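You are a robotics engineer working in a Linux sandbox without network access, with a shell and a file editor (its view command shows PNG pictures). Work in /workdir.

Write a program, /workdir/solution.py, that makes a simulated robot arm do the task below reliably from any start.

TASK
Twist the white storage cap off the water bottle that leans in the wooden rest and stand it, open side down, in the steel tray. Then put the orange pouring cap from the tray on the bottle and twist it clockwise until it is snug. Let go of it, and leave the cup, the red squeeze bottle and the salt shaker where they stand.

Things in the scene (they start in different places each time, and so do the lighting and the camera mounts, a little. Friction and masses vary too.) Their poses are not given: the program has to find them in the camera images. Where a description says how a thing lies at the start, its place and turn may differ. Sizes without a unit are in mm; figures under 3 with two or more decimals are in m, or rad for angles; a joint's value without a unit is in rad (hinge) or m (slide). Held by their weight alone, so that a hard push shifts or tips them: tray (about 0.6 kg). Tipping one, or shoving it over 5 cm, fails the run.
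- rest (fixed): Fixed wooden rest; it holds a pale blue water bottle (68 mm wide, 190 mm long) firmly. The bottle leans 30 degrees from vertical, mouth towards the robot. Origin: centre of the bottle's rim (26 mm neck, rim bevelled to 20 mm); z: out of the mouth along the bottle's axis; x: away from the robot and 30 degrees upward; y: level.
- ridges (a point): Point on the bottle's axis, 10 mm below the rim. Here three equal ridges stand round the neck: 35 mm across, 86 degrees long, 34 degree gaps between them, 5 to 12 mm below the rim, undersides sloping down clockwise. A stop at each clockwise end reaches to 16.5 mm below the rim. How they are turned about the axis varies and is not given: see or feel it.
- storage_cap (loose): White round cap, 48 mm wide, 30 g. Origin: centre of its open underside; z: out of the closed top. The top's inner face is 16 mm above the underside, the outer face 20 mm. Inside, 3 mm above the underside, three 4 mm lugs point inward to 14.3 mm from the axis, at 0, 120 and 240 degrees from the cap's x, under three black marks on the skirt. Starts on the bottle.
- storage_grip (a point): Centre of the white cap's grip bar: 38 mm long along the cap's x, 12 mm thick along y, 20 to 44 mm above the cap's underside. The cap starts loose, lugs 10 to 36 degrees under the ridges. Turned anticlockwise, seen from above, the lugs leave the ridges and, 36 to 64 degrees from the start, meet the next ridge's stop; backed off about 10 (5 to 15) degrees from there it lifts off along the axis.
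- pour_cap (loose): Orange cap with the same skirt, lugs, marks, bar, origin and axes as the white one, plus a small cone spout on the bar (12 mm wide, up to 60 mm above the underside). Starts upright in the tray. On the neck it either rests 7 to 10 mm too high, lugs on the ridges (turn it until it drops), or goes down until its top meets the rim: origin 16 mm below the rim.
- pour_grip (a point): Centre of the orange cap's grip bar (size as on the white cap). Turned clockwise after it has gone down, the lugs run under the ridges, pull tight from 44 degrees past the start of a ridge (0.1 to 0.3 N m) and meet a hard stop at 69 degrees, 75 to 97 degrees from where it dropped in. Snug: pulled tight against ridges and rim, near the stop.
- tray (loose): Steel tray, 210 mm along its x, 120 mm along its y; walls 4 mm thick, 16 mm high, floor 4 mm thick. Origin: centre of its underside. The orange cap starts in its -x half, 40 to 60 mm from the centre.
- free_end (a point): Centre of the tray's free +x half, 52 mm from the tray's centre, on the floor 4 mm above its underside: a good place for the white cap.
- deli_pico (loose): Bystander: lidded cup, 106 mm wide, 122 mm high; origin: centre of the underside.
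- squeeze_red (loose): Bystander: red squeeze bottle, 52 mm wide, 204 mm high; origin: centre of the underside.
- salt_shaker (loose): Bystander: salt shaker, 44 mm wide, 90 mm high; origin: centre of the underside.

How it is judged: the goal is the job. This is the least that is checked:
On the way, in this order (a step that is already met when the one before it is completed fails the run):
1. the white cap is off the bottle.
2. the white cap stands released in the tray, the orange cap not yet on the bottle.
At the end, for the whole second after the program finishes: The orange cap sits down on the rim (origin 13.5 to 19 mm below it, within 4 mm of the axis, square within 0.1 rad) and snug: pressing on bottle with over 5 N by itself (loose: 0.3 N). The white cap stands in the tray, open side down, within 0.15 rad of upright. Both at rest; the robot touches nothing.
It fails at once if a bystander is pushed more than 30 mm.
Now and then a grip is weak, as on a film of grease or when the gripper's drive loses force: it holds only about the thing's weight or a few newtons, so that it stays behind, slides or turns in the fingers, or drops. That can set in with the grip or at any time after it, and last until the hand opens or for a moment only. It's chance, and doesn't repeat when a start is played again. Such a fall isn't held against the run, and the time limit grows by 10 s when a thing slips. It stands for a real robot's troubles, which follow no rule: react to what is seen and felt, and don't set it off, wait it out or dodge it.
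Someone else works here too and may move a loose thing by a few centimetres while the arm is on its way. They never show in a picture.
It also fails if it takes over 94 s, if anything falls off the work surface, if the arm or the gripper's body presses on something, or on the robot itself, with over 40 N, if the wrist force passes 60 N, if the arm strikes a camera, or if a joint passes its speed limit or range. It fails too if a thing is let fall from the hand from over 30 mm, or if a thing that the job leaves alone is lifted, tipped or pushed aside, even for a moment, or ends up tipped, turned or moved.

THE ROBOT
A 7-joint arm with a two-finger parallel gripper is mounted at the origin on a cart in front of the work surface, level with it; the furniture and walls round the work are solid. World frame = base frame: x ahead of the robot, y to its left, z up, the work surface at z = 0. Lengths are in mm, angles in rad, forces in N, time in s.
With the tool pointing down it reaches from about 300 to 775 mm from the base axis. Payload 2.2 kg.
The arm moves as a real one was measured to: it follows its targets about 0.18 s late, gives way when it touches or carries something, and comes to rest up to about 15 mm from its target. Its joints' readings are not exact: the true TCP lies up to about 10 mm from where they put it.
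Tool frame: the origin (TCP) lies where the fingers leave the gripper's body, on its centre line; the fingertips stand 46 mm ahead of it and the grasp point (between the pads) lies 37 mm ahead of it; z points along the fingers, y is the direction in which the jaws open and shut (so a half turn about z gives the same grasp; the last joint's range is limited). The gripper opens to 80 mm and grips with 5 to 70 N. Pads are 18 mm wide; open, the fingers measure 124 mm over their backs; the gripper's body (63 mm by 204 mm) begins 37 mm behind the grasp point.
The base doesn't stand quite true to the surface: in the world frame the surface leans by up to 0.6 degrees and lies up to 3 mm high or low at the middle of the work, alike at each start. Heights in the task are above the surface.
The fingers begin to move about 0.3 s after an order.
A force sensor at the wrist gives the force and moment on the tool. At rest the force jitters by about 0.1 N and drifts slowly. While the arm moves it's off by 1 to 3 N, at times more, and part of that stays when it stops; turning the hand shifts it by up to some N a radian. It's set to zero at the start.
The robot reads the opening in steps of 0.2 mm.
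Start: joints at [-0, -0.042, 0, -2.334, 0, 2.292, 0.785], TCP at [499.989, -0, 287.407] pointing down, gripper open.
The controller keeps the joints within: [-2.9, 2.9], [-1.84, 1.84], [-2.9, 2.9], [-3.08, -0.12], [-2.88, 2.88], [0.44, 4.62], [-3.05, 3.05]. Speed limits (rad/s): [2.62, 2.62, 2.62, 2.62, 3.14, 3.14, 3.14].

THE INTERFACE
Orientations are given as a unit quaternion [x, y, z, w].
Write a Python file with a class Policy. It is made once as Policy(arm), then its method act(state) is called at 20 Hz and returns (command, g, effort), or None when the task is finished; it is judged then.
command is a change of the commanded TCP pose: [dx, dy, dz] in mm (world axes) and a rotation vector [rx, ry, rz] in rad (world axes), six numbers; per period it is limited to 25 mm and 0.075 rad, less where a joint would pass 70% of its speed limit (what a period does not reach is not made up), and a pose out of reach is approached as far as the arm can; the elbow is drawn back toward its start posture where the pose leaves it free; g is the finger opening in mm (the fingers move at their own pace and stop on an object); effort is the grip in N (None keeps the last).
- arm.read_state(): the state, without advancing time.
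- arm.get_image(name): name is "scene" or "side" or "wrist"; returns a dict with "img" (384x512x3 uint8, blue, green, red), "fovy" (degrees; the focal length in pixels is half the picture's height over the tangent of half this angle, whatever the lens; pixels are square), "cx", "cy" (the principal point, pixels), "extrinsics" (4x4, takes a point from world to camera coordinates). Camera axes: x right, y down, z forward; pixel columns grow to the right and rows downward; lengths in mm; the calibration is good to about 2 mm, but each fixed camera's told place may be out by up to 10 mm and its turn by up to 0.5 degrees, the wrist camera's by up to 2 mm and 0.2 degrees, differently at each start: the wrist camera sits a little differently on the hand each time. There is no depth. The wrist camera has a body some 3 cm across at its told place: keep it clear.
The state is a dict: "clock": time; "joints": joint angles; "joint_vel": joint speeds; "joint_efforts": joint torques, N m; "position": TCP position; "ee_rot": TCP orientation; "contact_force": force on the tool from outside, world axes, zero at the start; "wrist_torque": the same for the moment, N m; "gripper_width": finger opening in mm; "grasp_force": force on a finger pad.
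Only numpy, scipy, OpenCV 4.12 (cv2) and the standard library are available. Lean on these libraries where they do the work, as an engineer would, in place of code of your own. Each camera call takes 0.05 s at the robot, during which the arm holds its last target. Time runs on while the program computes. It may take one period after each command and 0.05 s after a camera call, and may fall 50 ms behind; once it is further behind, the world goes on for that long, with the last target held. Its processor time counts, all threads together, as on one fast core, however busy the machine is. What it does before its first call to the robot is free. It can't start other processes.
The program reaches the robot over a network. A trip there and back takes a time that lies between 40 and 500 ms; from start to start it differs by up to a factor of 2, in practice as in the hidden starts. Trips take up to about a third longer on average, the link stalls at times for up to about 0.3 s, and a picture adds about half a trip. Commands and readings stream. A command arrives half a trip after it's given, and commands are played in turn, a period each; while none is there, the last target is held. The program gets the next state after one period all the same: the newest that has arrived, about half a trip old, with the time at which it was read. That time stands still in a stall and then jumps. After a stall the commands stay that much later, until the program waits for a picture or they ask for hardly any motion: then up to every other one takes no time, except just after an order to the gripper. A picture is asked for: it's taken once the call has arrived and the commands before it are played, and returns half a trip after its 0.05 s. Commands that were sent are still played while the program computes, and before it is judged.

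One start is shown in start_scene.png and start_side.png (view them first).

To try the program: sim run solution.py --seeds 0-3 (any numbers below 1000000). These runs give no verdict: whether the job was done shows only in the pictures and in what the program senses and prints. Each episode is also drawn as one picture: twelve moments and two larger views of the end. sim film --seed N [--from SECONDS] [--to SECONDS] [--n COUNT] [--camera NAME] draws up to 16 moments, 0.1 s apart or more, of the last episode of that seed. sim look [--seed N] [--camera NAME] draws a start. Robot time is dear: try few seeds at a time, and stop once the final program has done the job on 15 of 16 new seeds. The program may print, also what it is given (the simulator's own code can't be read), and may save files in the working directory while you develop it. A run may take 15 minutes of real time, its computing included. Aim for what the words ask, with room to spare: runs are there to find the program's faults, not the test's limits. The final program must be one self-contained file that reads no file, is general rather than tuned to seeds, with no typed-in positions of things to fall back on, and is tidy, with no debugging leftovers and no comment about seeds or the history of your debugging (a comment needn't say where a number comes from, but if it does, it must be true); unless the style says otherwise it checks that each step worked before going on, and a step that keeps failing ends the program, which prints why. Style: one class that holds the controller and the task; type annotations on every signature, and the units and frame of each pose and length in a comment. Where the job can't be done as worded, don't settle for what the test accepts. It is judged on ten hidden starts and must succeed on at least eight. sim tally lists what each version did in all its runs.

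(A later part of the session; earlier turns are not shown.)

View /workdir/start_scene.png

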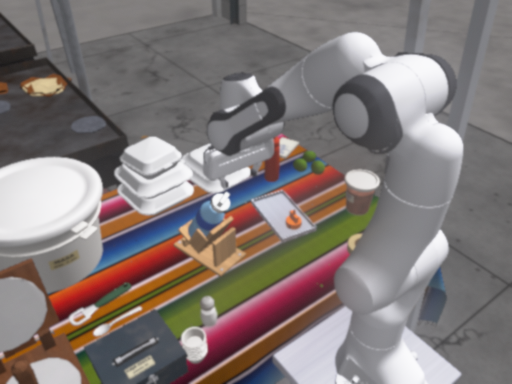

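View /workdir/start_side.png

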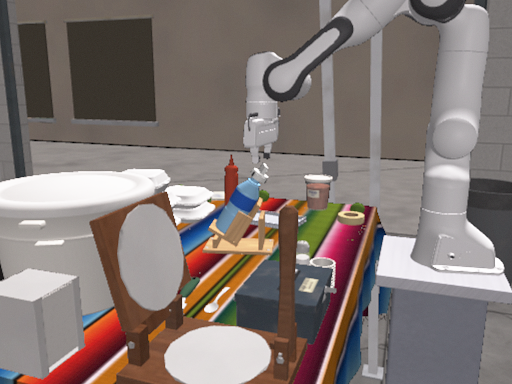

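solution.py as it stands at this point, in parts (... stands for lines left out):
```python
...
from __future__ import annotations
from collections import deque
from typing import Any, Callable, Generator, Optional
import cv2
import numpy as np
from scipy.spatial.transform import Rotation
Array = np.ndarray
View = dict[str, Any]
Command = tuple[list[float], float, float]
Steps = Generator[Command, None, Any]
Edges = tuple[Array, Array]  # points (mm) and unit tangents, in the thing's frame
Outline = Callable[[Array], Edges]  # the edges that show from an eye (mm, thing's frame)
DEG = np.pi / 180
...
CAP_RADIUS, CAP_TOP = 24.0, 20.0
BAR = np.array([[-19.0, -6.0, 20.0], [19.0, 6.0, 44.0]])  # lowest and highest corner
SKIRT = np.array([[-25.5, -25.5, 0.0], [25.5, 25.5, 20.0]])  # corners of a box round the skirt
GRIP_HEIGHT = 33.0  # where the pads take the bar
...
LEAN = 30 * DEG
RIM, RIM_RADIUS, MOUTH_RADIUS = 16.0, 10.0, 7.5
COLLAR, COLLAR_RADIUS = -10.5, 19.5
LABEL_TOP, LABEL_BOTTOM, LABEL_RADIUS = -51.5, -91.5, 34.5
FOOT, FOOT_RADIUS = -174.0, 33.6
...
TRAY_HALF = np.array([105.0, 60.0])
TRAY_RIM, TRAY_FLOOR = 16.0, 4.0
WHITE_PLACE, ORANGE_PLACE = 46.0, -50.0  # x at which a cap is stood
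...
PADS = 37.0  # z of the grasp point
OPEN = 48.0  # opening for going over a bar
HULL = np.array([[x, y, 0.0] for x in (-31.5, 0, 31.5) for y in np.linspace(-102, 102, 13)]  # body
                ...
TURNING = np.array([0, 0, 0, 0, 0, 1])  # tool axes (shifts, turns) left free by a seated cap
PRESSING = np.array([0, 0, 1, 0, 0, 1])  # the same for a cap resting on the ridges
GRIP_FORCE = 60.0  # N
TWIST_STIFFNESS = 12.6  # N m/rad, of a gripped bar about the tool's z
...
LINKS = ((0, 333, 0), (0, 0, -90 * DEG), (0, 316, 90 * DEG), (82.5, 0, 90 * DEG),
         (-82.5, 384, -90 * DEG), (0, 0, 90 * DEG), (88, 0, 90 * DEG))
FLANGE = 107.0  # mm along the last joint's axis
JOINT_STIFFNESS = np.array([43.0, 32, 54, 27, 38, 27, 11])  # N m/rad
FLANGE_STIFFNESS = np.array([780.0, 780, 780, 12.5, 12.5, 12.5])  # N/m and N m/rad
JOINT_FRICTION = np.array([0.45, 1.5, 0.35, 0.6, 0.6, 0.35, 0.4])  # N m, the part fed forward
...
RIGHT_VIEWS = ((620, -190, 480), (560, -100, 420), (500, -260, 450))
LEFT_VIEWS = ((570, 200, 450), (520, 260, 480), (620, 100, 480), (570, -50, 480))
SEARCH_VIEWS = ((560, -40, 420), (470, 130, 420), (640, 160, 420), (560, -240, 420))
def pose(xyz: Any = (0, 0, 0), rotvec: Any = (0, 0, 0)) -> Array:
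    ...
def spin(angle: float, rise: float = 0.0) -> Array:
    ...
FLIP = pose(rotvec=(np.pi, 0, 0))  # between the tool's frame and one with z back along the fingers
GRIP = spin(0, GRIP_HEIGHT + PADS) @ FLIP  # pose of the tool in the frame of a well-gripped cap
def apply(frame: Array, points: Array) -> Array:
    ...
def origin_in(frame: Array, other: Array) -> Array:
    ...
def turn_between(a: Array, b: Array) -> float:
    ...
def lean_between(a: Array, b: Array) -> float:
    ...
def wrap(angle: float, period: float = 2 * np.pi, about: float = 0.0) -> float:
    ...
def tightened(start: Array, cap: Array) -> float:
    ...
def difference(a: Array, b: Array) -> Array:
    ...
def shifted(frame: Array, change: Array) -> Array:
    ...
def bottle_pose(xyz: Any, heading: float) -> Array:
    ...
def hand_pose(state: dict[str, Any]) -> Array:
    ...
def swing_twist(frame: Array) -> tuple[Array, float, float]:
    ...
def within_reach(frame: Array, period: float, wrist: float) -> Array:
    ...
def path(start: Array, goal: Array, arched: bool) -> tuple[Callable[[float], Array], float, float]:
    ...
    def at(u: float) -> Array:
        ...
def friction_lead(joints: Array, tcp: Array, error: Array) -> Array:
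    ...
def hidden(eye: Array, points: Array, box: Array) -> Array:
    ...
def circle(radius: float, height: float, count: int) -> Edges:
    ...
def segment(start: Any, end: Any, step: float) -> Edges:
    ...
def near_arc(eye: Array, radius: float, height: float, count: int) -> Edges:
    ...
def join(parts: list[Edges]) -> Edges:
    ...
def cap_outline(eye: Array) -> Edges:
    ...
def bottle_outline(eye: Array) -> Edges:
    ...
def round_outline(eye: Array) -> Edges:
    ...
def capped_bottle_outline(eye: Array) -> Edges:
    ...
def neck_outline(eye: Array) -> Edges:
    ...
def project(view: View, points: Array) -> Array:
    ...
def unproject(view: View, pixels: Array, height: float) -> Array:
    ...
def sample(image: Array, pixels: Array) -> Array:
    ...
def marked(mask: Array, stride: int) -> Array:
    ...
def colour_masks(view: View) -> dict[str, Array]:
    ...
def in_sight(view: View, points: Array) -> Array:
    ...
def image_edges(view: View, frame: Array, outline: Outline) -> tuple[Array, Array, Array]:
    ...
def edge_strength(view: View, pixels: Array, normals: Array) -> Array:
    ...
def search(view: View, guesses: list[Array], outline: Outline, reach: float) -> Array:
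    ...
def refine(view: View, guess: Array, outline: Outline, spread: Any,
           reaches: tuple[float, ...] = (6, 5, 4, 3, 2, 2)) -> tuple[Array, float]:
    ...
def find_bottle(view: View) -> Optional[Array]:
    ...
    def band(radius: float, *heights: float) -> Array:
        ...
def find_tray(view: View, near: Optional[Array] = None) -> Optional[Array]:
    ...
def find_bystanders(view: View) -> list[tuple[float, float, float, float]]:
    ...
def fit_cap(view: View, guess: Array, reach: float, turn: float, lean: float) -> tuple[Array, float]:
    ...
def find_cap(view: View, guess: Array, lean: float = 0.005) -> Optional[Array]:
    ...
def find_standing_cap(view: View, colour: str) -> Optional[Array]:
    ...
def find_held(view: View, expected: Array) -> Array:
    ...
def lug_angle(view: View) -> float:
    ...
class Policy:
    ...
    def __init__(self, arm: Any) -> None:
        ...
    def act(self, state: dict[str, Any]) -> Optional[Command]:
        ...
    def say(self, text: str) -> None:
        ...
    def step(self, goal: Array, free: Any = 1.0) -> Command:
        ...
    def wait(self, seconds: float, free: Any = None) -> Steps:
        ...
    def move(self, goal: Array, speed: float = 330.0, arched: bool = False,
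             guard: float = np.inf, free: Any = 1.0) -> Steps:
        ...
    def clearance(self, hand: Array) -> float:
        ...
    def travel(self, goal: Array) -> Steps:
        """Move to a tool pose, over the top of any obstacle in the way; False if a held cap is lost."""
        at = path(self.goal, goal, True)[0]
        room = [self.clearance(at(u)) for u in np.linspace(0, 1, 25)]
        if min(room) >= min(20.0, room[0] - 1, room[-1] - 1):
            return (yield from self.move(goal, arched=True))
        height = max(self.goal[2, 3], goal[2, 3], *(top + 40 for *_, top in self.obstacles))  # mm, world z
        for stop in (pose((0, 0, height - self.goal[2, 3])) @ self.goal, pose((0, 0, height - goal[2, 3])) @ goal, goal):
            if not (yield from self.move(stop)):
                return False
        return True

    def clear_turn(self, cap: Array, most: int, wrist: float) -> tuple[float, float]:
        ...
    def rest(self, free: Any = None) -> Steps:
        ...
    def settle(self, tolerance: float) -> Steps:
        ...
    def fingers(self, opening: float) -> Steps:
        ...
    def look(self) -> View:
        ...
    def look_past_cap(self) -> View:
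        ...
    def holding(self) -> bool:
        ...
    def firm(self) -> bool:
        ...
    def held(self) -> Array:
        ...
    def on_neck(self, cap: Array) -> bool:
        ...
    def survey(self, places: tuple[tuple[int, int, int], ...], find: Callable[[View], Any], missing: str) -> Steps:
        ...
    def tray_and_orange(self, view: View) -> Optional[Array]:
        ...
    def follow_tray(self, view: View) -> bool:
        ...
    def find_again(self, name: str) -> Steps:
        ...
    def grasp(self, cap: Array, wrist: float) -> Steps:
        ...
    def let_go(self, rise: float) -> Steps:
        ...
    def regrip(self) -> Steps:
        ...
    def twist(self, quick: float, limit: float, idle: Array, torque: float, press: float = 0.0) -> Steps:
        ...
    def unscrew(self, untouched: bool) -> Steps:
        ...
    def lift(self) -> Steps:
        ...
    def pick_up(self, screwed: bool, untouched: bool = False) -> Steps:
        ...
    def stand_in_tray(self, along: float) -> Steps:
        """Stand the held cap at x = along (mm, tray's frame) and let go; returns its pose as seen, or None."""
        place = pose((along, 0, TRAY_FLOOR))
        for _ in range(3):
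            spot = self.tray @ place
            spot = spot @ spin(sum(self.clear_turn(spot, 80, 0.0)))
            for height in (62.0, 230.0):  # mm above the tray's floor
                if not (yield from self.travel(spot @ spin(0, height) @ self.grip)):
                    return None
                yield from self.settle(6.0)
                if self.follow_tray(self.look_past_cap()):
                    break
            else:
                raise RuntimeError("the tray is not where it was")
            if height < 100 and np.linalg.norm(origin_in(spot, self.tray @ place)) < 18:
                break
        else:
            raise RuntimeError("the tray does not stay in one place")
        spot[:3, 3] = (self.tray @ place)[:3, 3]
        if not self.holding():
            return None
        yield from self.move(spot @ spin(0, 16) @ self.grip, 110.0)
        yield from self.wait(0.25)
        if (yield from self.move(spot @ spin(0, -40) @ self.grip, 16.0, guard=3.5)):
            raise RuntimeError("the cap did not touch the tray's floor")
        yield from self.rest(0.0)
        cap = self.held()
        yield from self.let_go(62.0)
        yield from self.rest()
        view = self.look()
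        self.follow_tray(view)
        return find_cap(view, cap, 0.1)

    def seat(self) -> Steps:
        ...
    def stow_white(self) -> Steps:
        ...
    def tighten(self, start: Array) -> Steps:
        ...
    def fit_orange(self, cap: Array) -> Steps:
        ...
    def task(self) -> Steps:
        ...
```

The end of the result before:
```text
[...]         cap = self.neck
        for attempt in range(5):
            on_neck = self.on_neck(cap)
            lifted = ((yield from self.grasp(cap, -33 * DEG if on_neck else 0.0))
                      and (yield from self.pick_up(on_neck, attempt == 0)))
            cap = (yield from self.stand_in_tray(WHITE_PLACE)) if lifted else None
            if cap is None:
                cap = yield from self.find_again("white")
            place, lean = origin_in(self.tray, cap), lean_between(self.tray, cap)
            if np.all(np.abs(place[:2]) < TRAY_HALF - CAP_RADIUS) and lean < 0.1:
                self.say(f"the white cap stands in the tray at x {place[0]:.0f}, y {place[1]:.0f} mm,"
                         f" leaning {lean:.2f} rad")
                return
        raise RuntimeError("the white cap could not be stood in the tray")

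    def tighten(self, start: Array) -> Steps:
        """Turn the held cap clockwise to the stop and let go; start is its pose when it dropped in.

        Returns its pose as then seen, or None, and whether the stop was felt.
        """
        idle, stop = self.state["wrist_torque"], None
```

```bash
cd /workdir && sed -n '690,708p;995,1060p' solution.py; python3 - <<'E'
s=open('solution.py').read()
a="""        for stop in (pose((0, 0, height - self.goal[2, 3])) @ self.goal, pose((0, 0, height - goal[2, 3])) @ goal, goal):
"""
b="""        raised = [pose((0, 0, height - end[2, 3])) @ end for end in (self.goal, goal)]
        for stop in (*raised, goal):
"""
assert a in s
s=s.replace(a,b).replace("16.0, guard=3.5)","16.0, guard=4.0)")
open('solution.py','w').write(s)
print(max(map(len,s.split('\n'))))
E
md5sum solution.py; time sim run solution.py --seeds 100-103
```

```text
        for _ in range(3):
            error = difference(self.goal, self.hand)
            self.trim = np.clip(self.trim + 0.8 * error, -limits, limits)
            if np.abs(error * [1, 1, 1, 100, 100, 100]).max() < tolerance:
                return
            self.lead = friction_lead(self.state["joints"], self.hand[:3, 3], error)
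            yield from self.wait(0.25)
            yield from self.rest()

    def fingers(self, opening: float) -> Steps:
        """Order an opening (mm) and wait until the fingers have stopped."""
        self.opening, free = opening, 0.0 if opening else None
        yield from self.wait(0.55, free)
        recent: deque[float] = deque(maxlen=3)
        for _ in range(40):
            yield self.step(self.goal, free)
            if self.fresh:
                recent.append(self.state["gripper_width"])
                arrived = recent[-1] > opening - 5 if opening else recent[-1] < 13.5
    def tighten(self, start: Array) -> Steps:
        """Turn the held cap clockwise to the stop and let go; start is its pose when it dropped in.

        Returns its pose as then seen, or None, and whether the stop was felt.
        """
        idle, stop = self.state["wrist_torque"], None
        for _ in range(3):
            done = tightened(start, self.held())
            stop = yield from self.twist(66 * DEG - done, -max(115 * DEG - done, 15 * DEG), idle, 0.55, 3.0)
            if stop is not None or self.firm() or not self.holding():
                break
            if tightened(start, self.held()) < 40 * DEG:  # not yet safely under the ridges
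                cap = self.held()
                yield from self.move(cap @ spin(tightened(start, cap) - 40 * DEG, -3) @ self.grip, free=TURNING)
            yield from self.rest(TURNING)
            yield from self.regrip()
        cap = self.held()
        yield from self.let_go(62.0)
        yield from self.rest()
        return find_cap(self.look(), cap, 0.05), stop is not None

    def fit_orange(self, cap: Array) -> Steps:
        """Put the orange cap, last seen at the given pose, on the bottle and make it snug."""
        start = None  # pose at which the cap dropped in
        for _ in range(5):
            if start is not None and not (self.on_neck(cap) and origin_in(start, cap)[2] < 4.5):
                start = None
            grasped, cap, felt = (yield from self.grasp(cap, 20 * DEG)), None, False
            if grasped and start is None and (yield from self.pick_up(False)):
                if (yield from self.seat()):
                    start = self.held()
                elif self.holding():
                    self.say("standing the orange cap in the tray to take a new grip")
                    cap = yield from self.stand_in_tray(ORANGE_PLACE)
            if grasped and start is not None:
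                cap, felt = yield from self.tighten(start)
            if cap is None:
                cap = yield from self.find_again("orange")
            if start is not None:
                turned, rise = tightened(start, cap), origin_in(start, cap)[2]
                self.say(f"the orange cap is turned {turned / DEG:.0f} degrees and {rise:+.1f} mm from where it"
                         f" dropped in; stop {'felt' if felt else 'not felt'}")
                if felt and turned > 72 * DEG and self.on_neck(cap) and rise < 4.5:
                    return
        raise RuntimeError("the orange cap could not be made snug")

    def task(self) -> Steps:
        """The whole job."""
        self.goal = self.target = self.hand
        orange = yield from self.survey(RIGHT_VIEWS, self.tray_and_orange, "no tray with an orange cap to be seen")
        self.opening = OPEN
        self.neck = yield from self.survey(LEFT_VIEWS, find_bottle, "no capped bottle to be seen")
        for along, radius in ((0, 25.0), (-60, 55.0), (-120, 55.0), (-170, 55.0)):  # mm: the bottle in its rest
            x, y, z = (self.neck @ spin(0, along))[:3, 3]
            self.obstacles.append((x, y, radius, z + 25))
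        yield from self.stow_white()
        yield from self.fit_orange(orange)
        self.say("done")
119
5331888277c5a1542ea6b17622146c71  solution.py
seed 100: ran (57.43 s, 0.61 s of it while the program computed)
  peaks (forces smoothed over 0.04 s; joint_speed as a share of its limit): {'wrist_N': 11.47, 'joint_speed': 0.6}
  printed:
     15.0 s  the white cap met its stop after 56 degrees
     28.4 s  the white cap stands in the tray at x 48, y -2 mm, leaning 0.02 rad
     55.7 s  the orange cap is turned 86 degrees and -0.5 mm from where it dropped in; stop felt
     55.7 s  done
seed 101: ran (60.03 s, 1.13 s of it while the program computed)
  peaks (forces smoothed over 0.04 s; joint_speed as a share of its limit): {'wrist_N': 8.93, 'joint_speed': 0.54}
  printed:
     15.6 s  the white cap met its stop after 47 degrees
     29.8 s  the white cap stands in the tray at x 46, y -3 mm, leaning 0.02 rad
     58.2 s  the orange cap is turned 87 degrees and +0.0 mm from where it dropped in; stop felt
     58.2 s  done
seed 102: ran (54.53 s, 0.74 s of it while the program computed)
  peaks (forces smoothed over 0.04 s; joint_speed as a share of its limit): {'wrist_N': 10.11, 'joint_speed': 0.55}
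  printed:
     15.6 s  the white cap met its stop after 54 degrees
     28.5 s  the white cap stands in the tray at x 49, y -1 mm, leaning 0.02 rad
     52.9 s  the orange cap is turned 85 degrees and -0.2 mm from where it dropped in; stop felt
     52.9 s  done
seed 103: ran (57.54 s, 1.42 s of it while the program computed)
  peaks (forces smoothed over 0.04 s; joint_speed as a share of its limit): {'wrist_N': 11.1, 'joint_speed': 0.44}
  printed:
     17.5 s  the white cap met its stop after 43 degrees
     31.6 s  the white cap stands in the tray at x 51, y -4 mm, leaning 0.01 rad
     55.9 s  the orange cap is turned 86 degrees and +0.4 mm from where it dropped in; stop felt
     55.9 s  done
seed 100 drawn, picture: /workdir/pics/film_33_100.png
seed 101 drawn, picture: /workdir/pics/film_33_101.png
seed 102 drawn, picture: /workdir/pics/film_33_102.png
seed 103 drawn, picture: /workdir/pics/film_33_103.png
4 run

real	0m59.424s
user	0m0.039s
sys	0m0.004s
```

```bash
cd /workdir && sim run solution.py --seeds 104-109
```

View /workdir/pics/film_33_101.png

```text
seed 104: ran (55.74 s, 0.62 s of it while the program computed)
  peaks (forces smoothed over 0.04 s; joint_speed as a share of its limit): {'wrist_N': 11.45, 'joint_speed': 0.44}
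  printed:
     15.9 s  the white cap met its stop after 50 degrees
     30.0 s  the white cap stands in the tray at x 47, y -1 mm, leaning 0.02 rad
     54.0 s  the orange cap is turned 85 degrees and +0.2 mm from where it dropped in; stop felt
     54.0 s  done
seed 105: ran (54.69 s, 0.93 s of it while the program computed)
  peaks (forces smoothed over 0.04 s; joint_speed as a share of its limit): {'wrist_N': 11.71, 'joint_speed': 0.59}
  printed:
     14.6 s  the white cap met its stop after 44 degrees
     28.9 s  the white cap stands in the tray at x 48, y -4 mm, leaning 0.01 rad
     53.1 s  the orange cap is turned 86 degrees and -0.0 mm from where it dropped in; stop felt
     53.1 s  done
seed 106: ran (71.3 s, 1.27 s of it while the program computed)
  peaks (forces smoothed over 0.04 s; joint_speed as a share of its limit): {'wrist_N': 24.38, 'joint_speed': 0.52}
  printed:
     17.3 s  the white cap met its stop after 57 degrees
     30.8 s  the white cap stands in the tray at x 55, y 0 mm, leaning 0.03 rad
     43.0 s  the grip is not sound; gripping again
     69.7 s  the orange cap is turned 85 degrees and +0.1 mm from where it dropped in; stop felt
     69.7 s  done
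seed 107: ran (62.23 s, 0.97 s of it while the program computed)
  peaks (forces smoothed over 0.04 s; joint_speed as a share of its limit): {'wrist_N': 5.93, 'joint_speed': 0.54}
  printed:
     15.7 s  the white cap met its stop after 58 degrees
     30.6 s  the white cap stands in the tray at x 45, y -2 mm, leaning 0.01 rad
     51.8 s  the grip is not sound; gripping again
     60.0 s  the orange cap is turned 87 degrees and +2.7 mm from where it dropped in; stop felt
     60.0 s  done
seed 108: ran (58.92 s, 1.28 s of it while the program computed)
  peaks (forces smoothed over 0.04 s; joint_speed as a share of its limit): {'wrist_N': 7.63, 'joint_speed': 0.61}
  printed:
     15.1 s  the white cap met its stop after 45 degrees
     29.8 s  the white cap stands in the tray at x 48, y -2 mm, leaning 0.02 rad
     57.2 s  the orange cap is turned 86 degrees and -0.3 mm from where it dropped in; stop felt
     57.2 s  done
seed 109: ran (54.28 s, 0.88 s of it while the program computed)
  peaks (forces smoothed over 0.04 s; joint_speed as a share of its limit): {'wrist_N': 11.45, 'joint_speed': 0.62}
  printed:
     15.4 s  the white cap met its stop after 50 degrees
     28.8 s  the white cap stands in the tray at x 45, y -4 mm, leaning 0.02 rad
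     52.7 s  the orange cap is turned 85 degrees and -0.1 mm from where it dropped in; stop felt
     52.7 s  done
seed 104 drawn, picture: /workdir/pics/film_39_104.png
seed 105 drawn, picture: /workdir/pics/film_39_105.png
seed 106 drawn, picture: /workdir/pics/film_39_106.png
seed 107 drawn, picture: /workdir/pics/film_39_107.png
seed 108 drawn, picture: /workdir/pics/film_39_108.png
seed 109 drawn, picture: /workdir/pics/film_39_109.png
6 run
```

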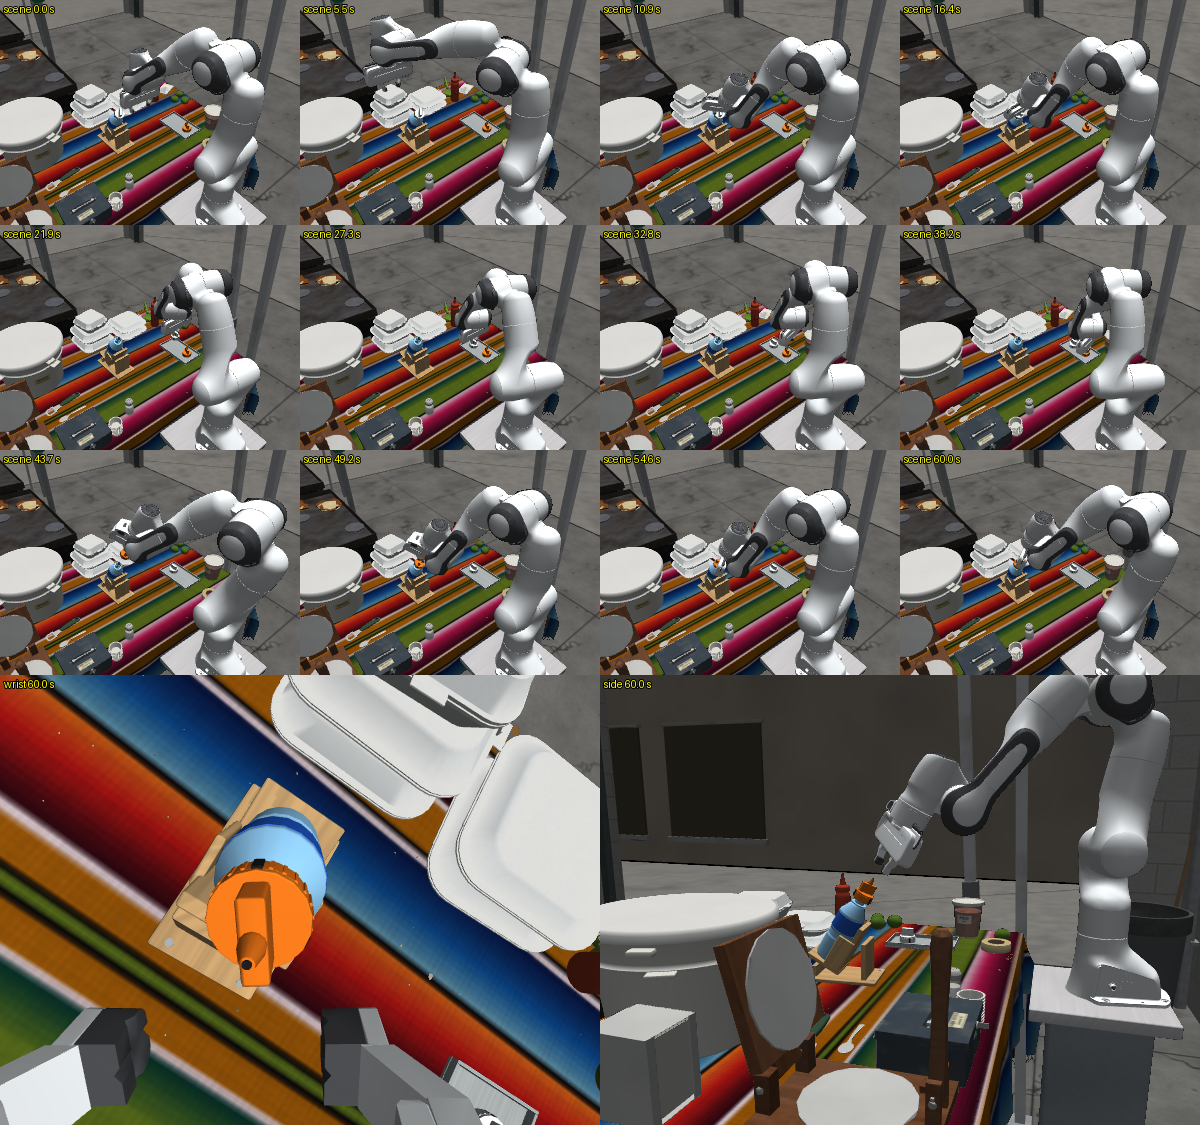

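View /workdir/pics/film_39_107.png

```bash
cd /workdir && sim film --seed 106 --from 39 --to 66 --n 16 --camera wrist; sim film --seed 107 --from 46 --to 62 --n 16 --camera wrist
```

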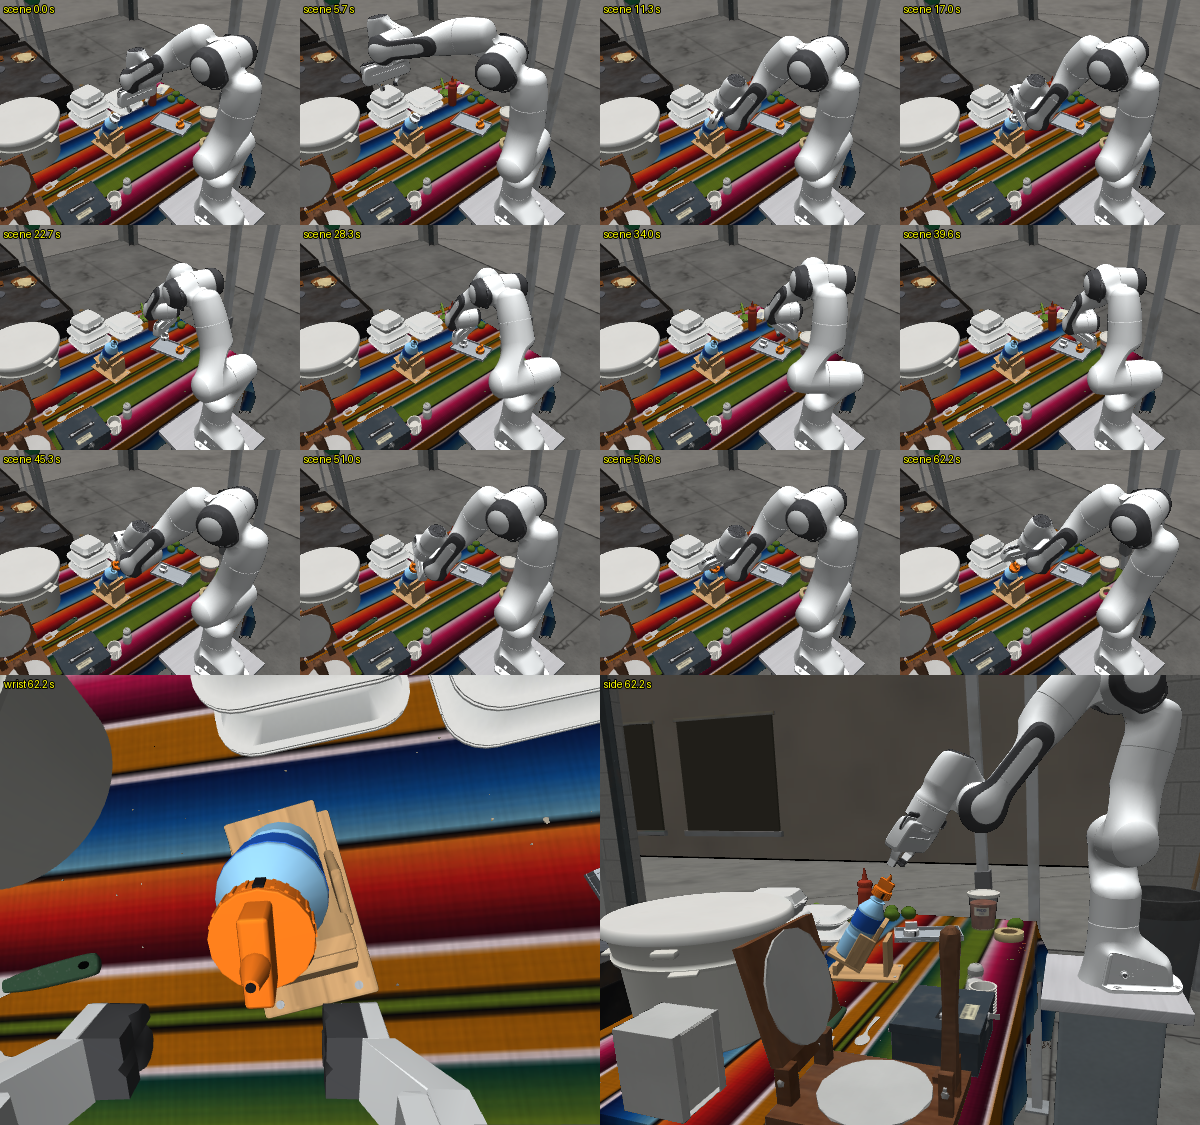

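```text
picture: /workdir/pics/part_3_106.png
picture: /workdir/pics/part_4_107.png
```

View /workdir/pics/part_3_106.png

View /workdir/pics/part_4_107.png

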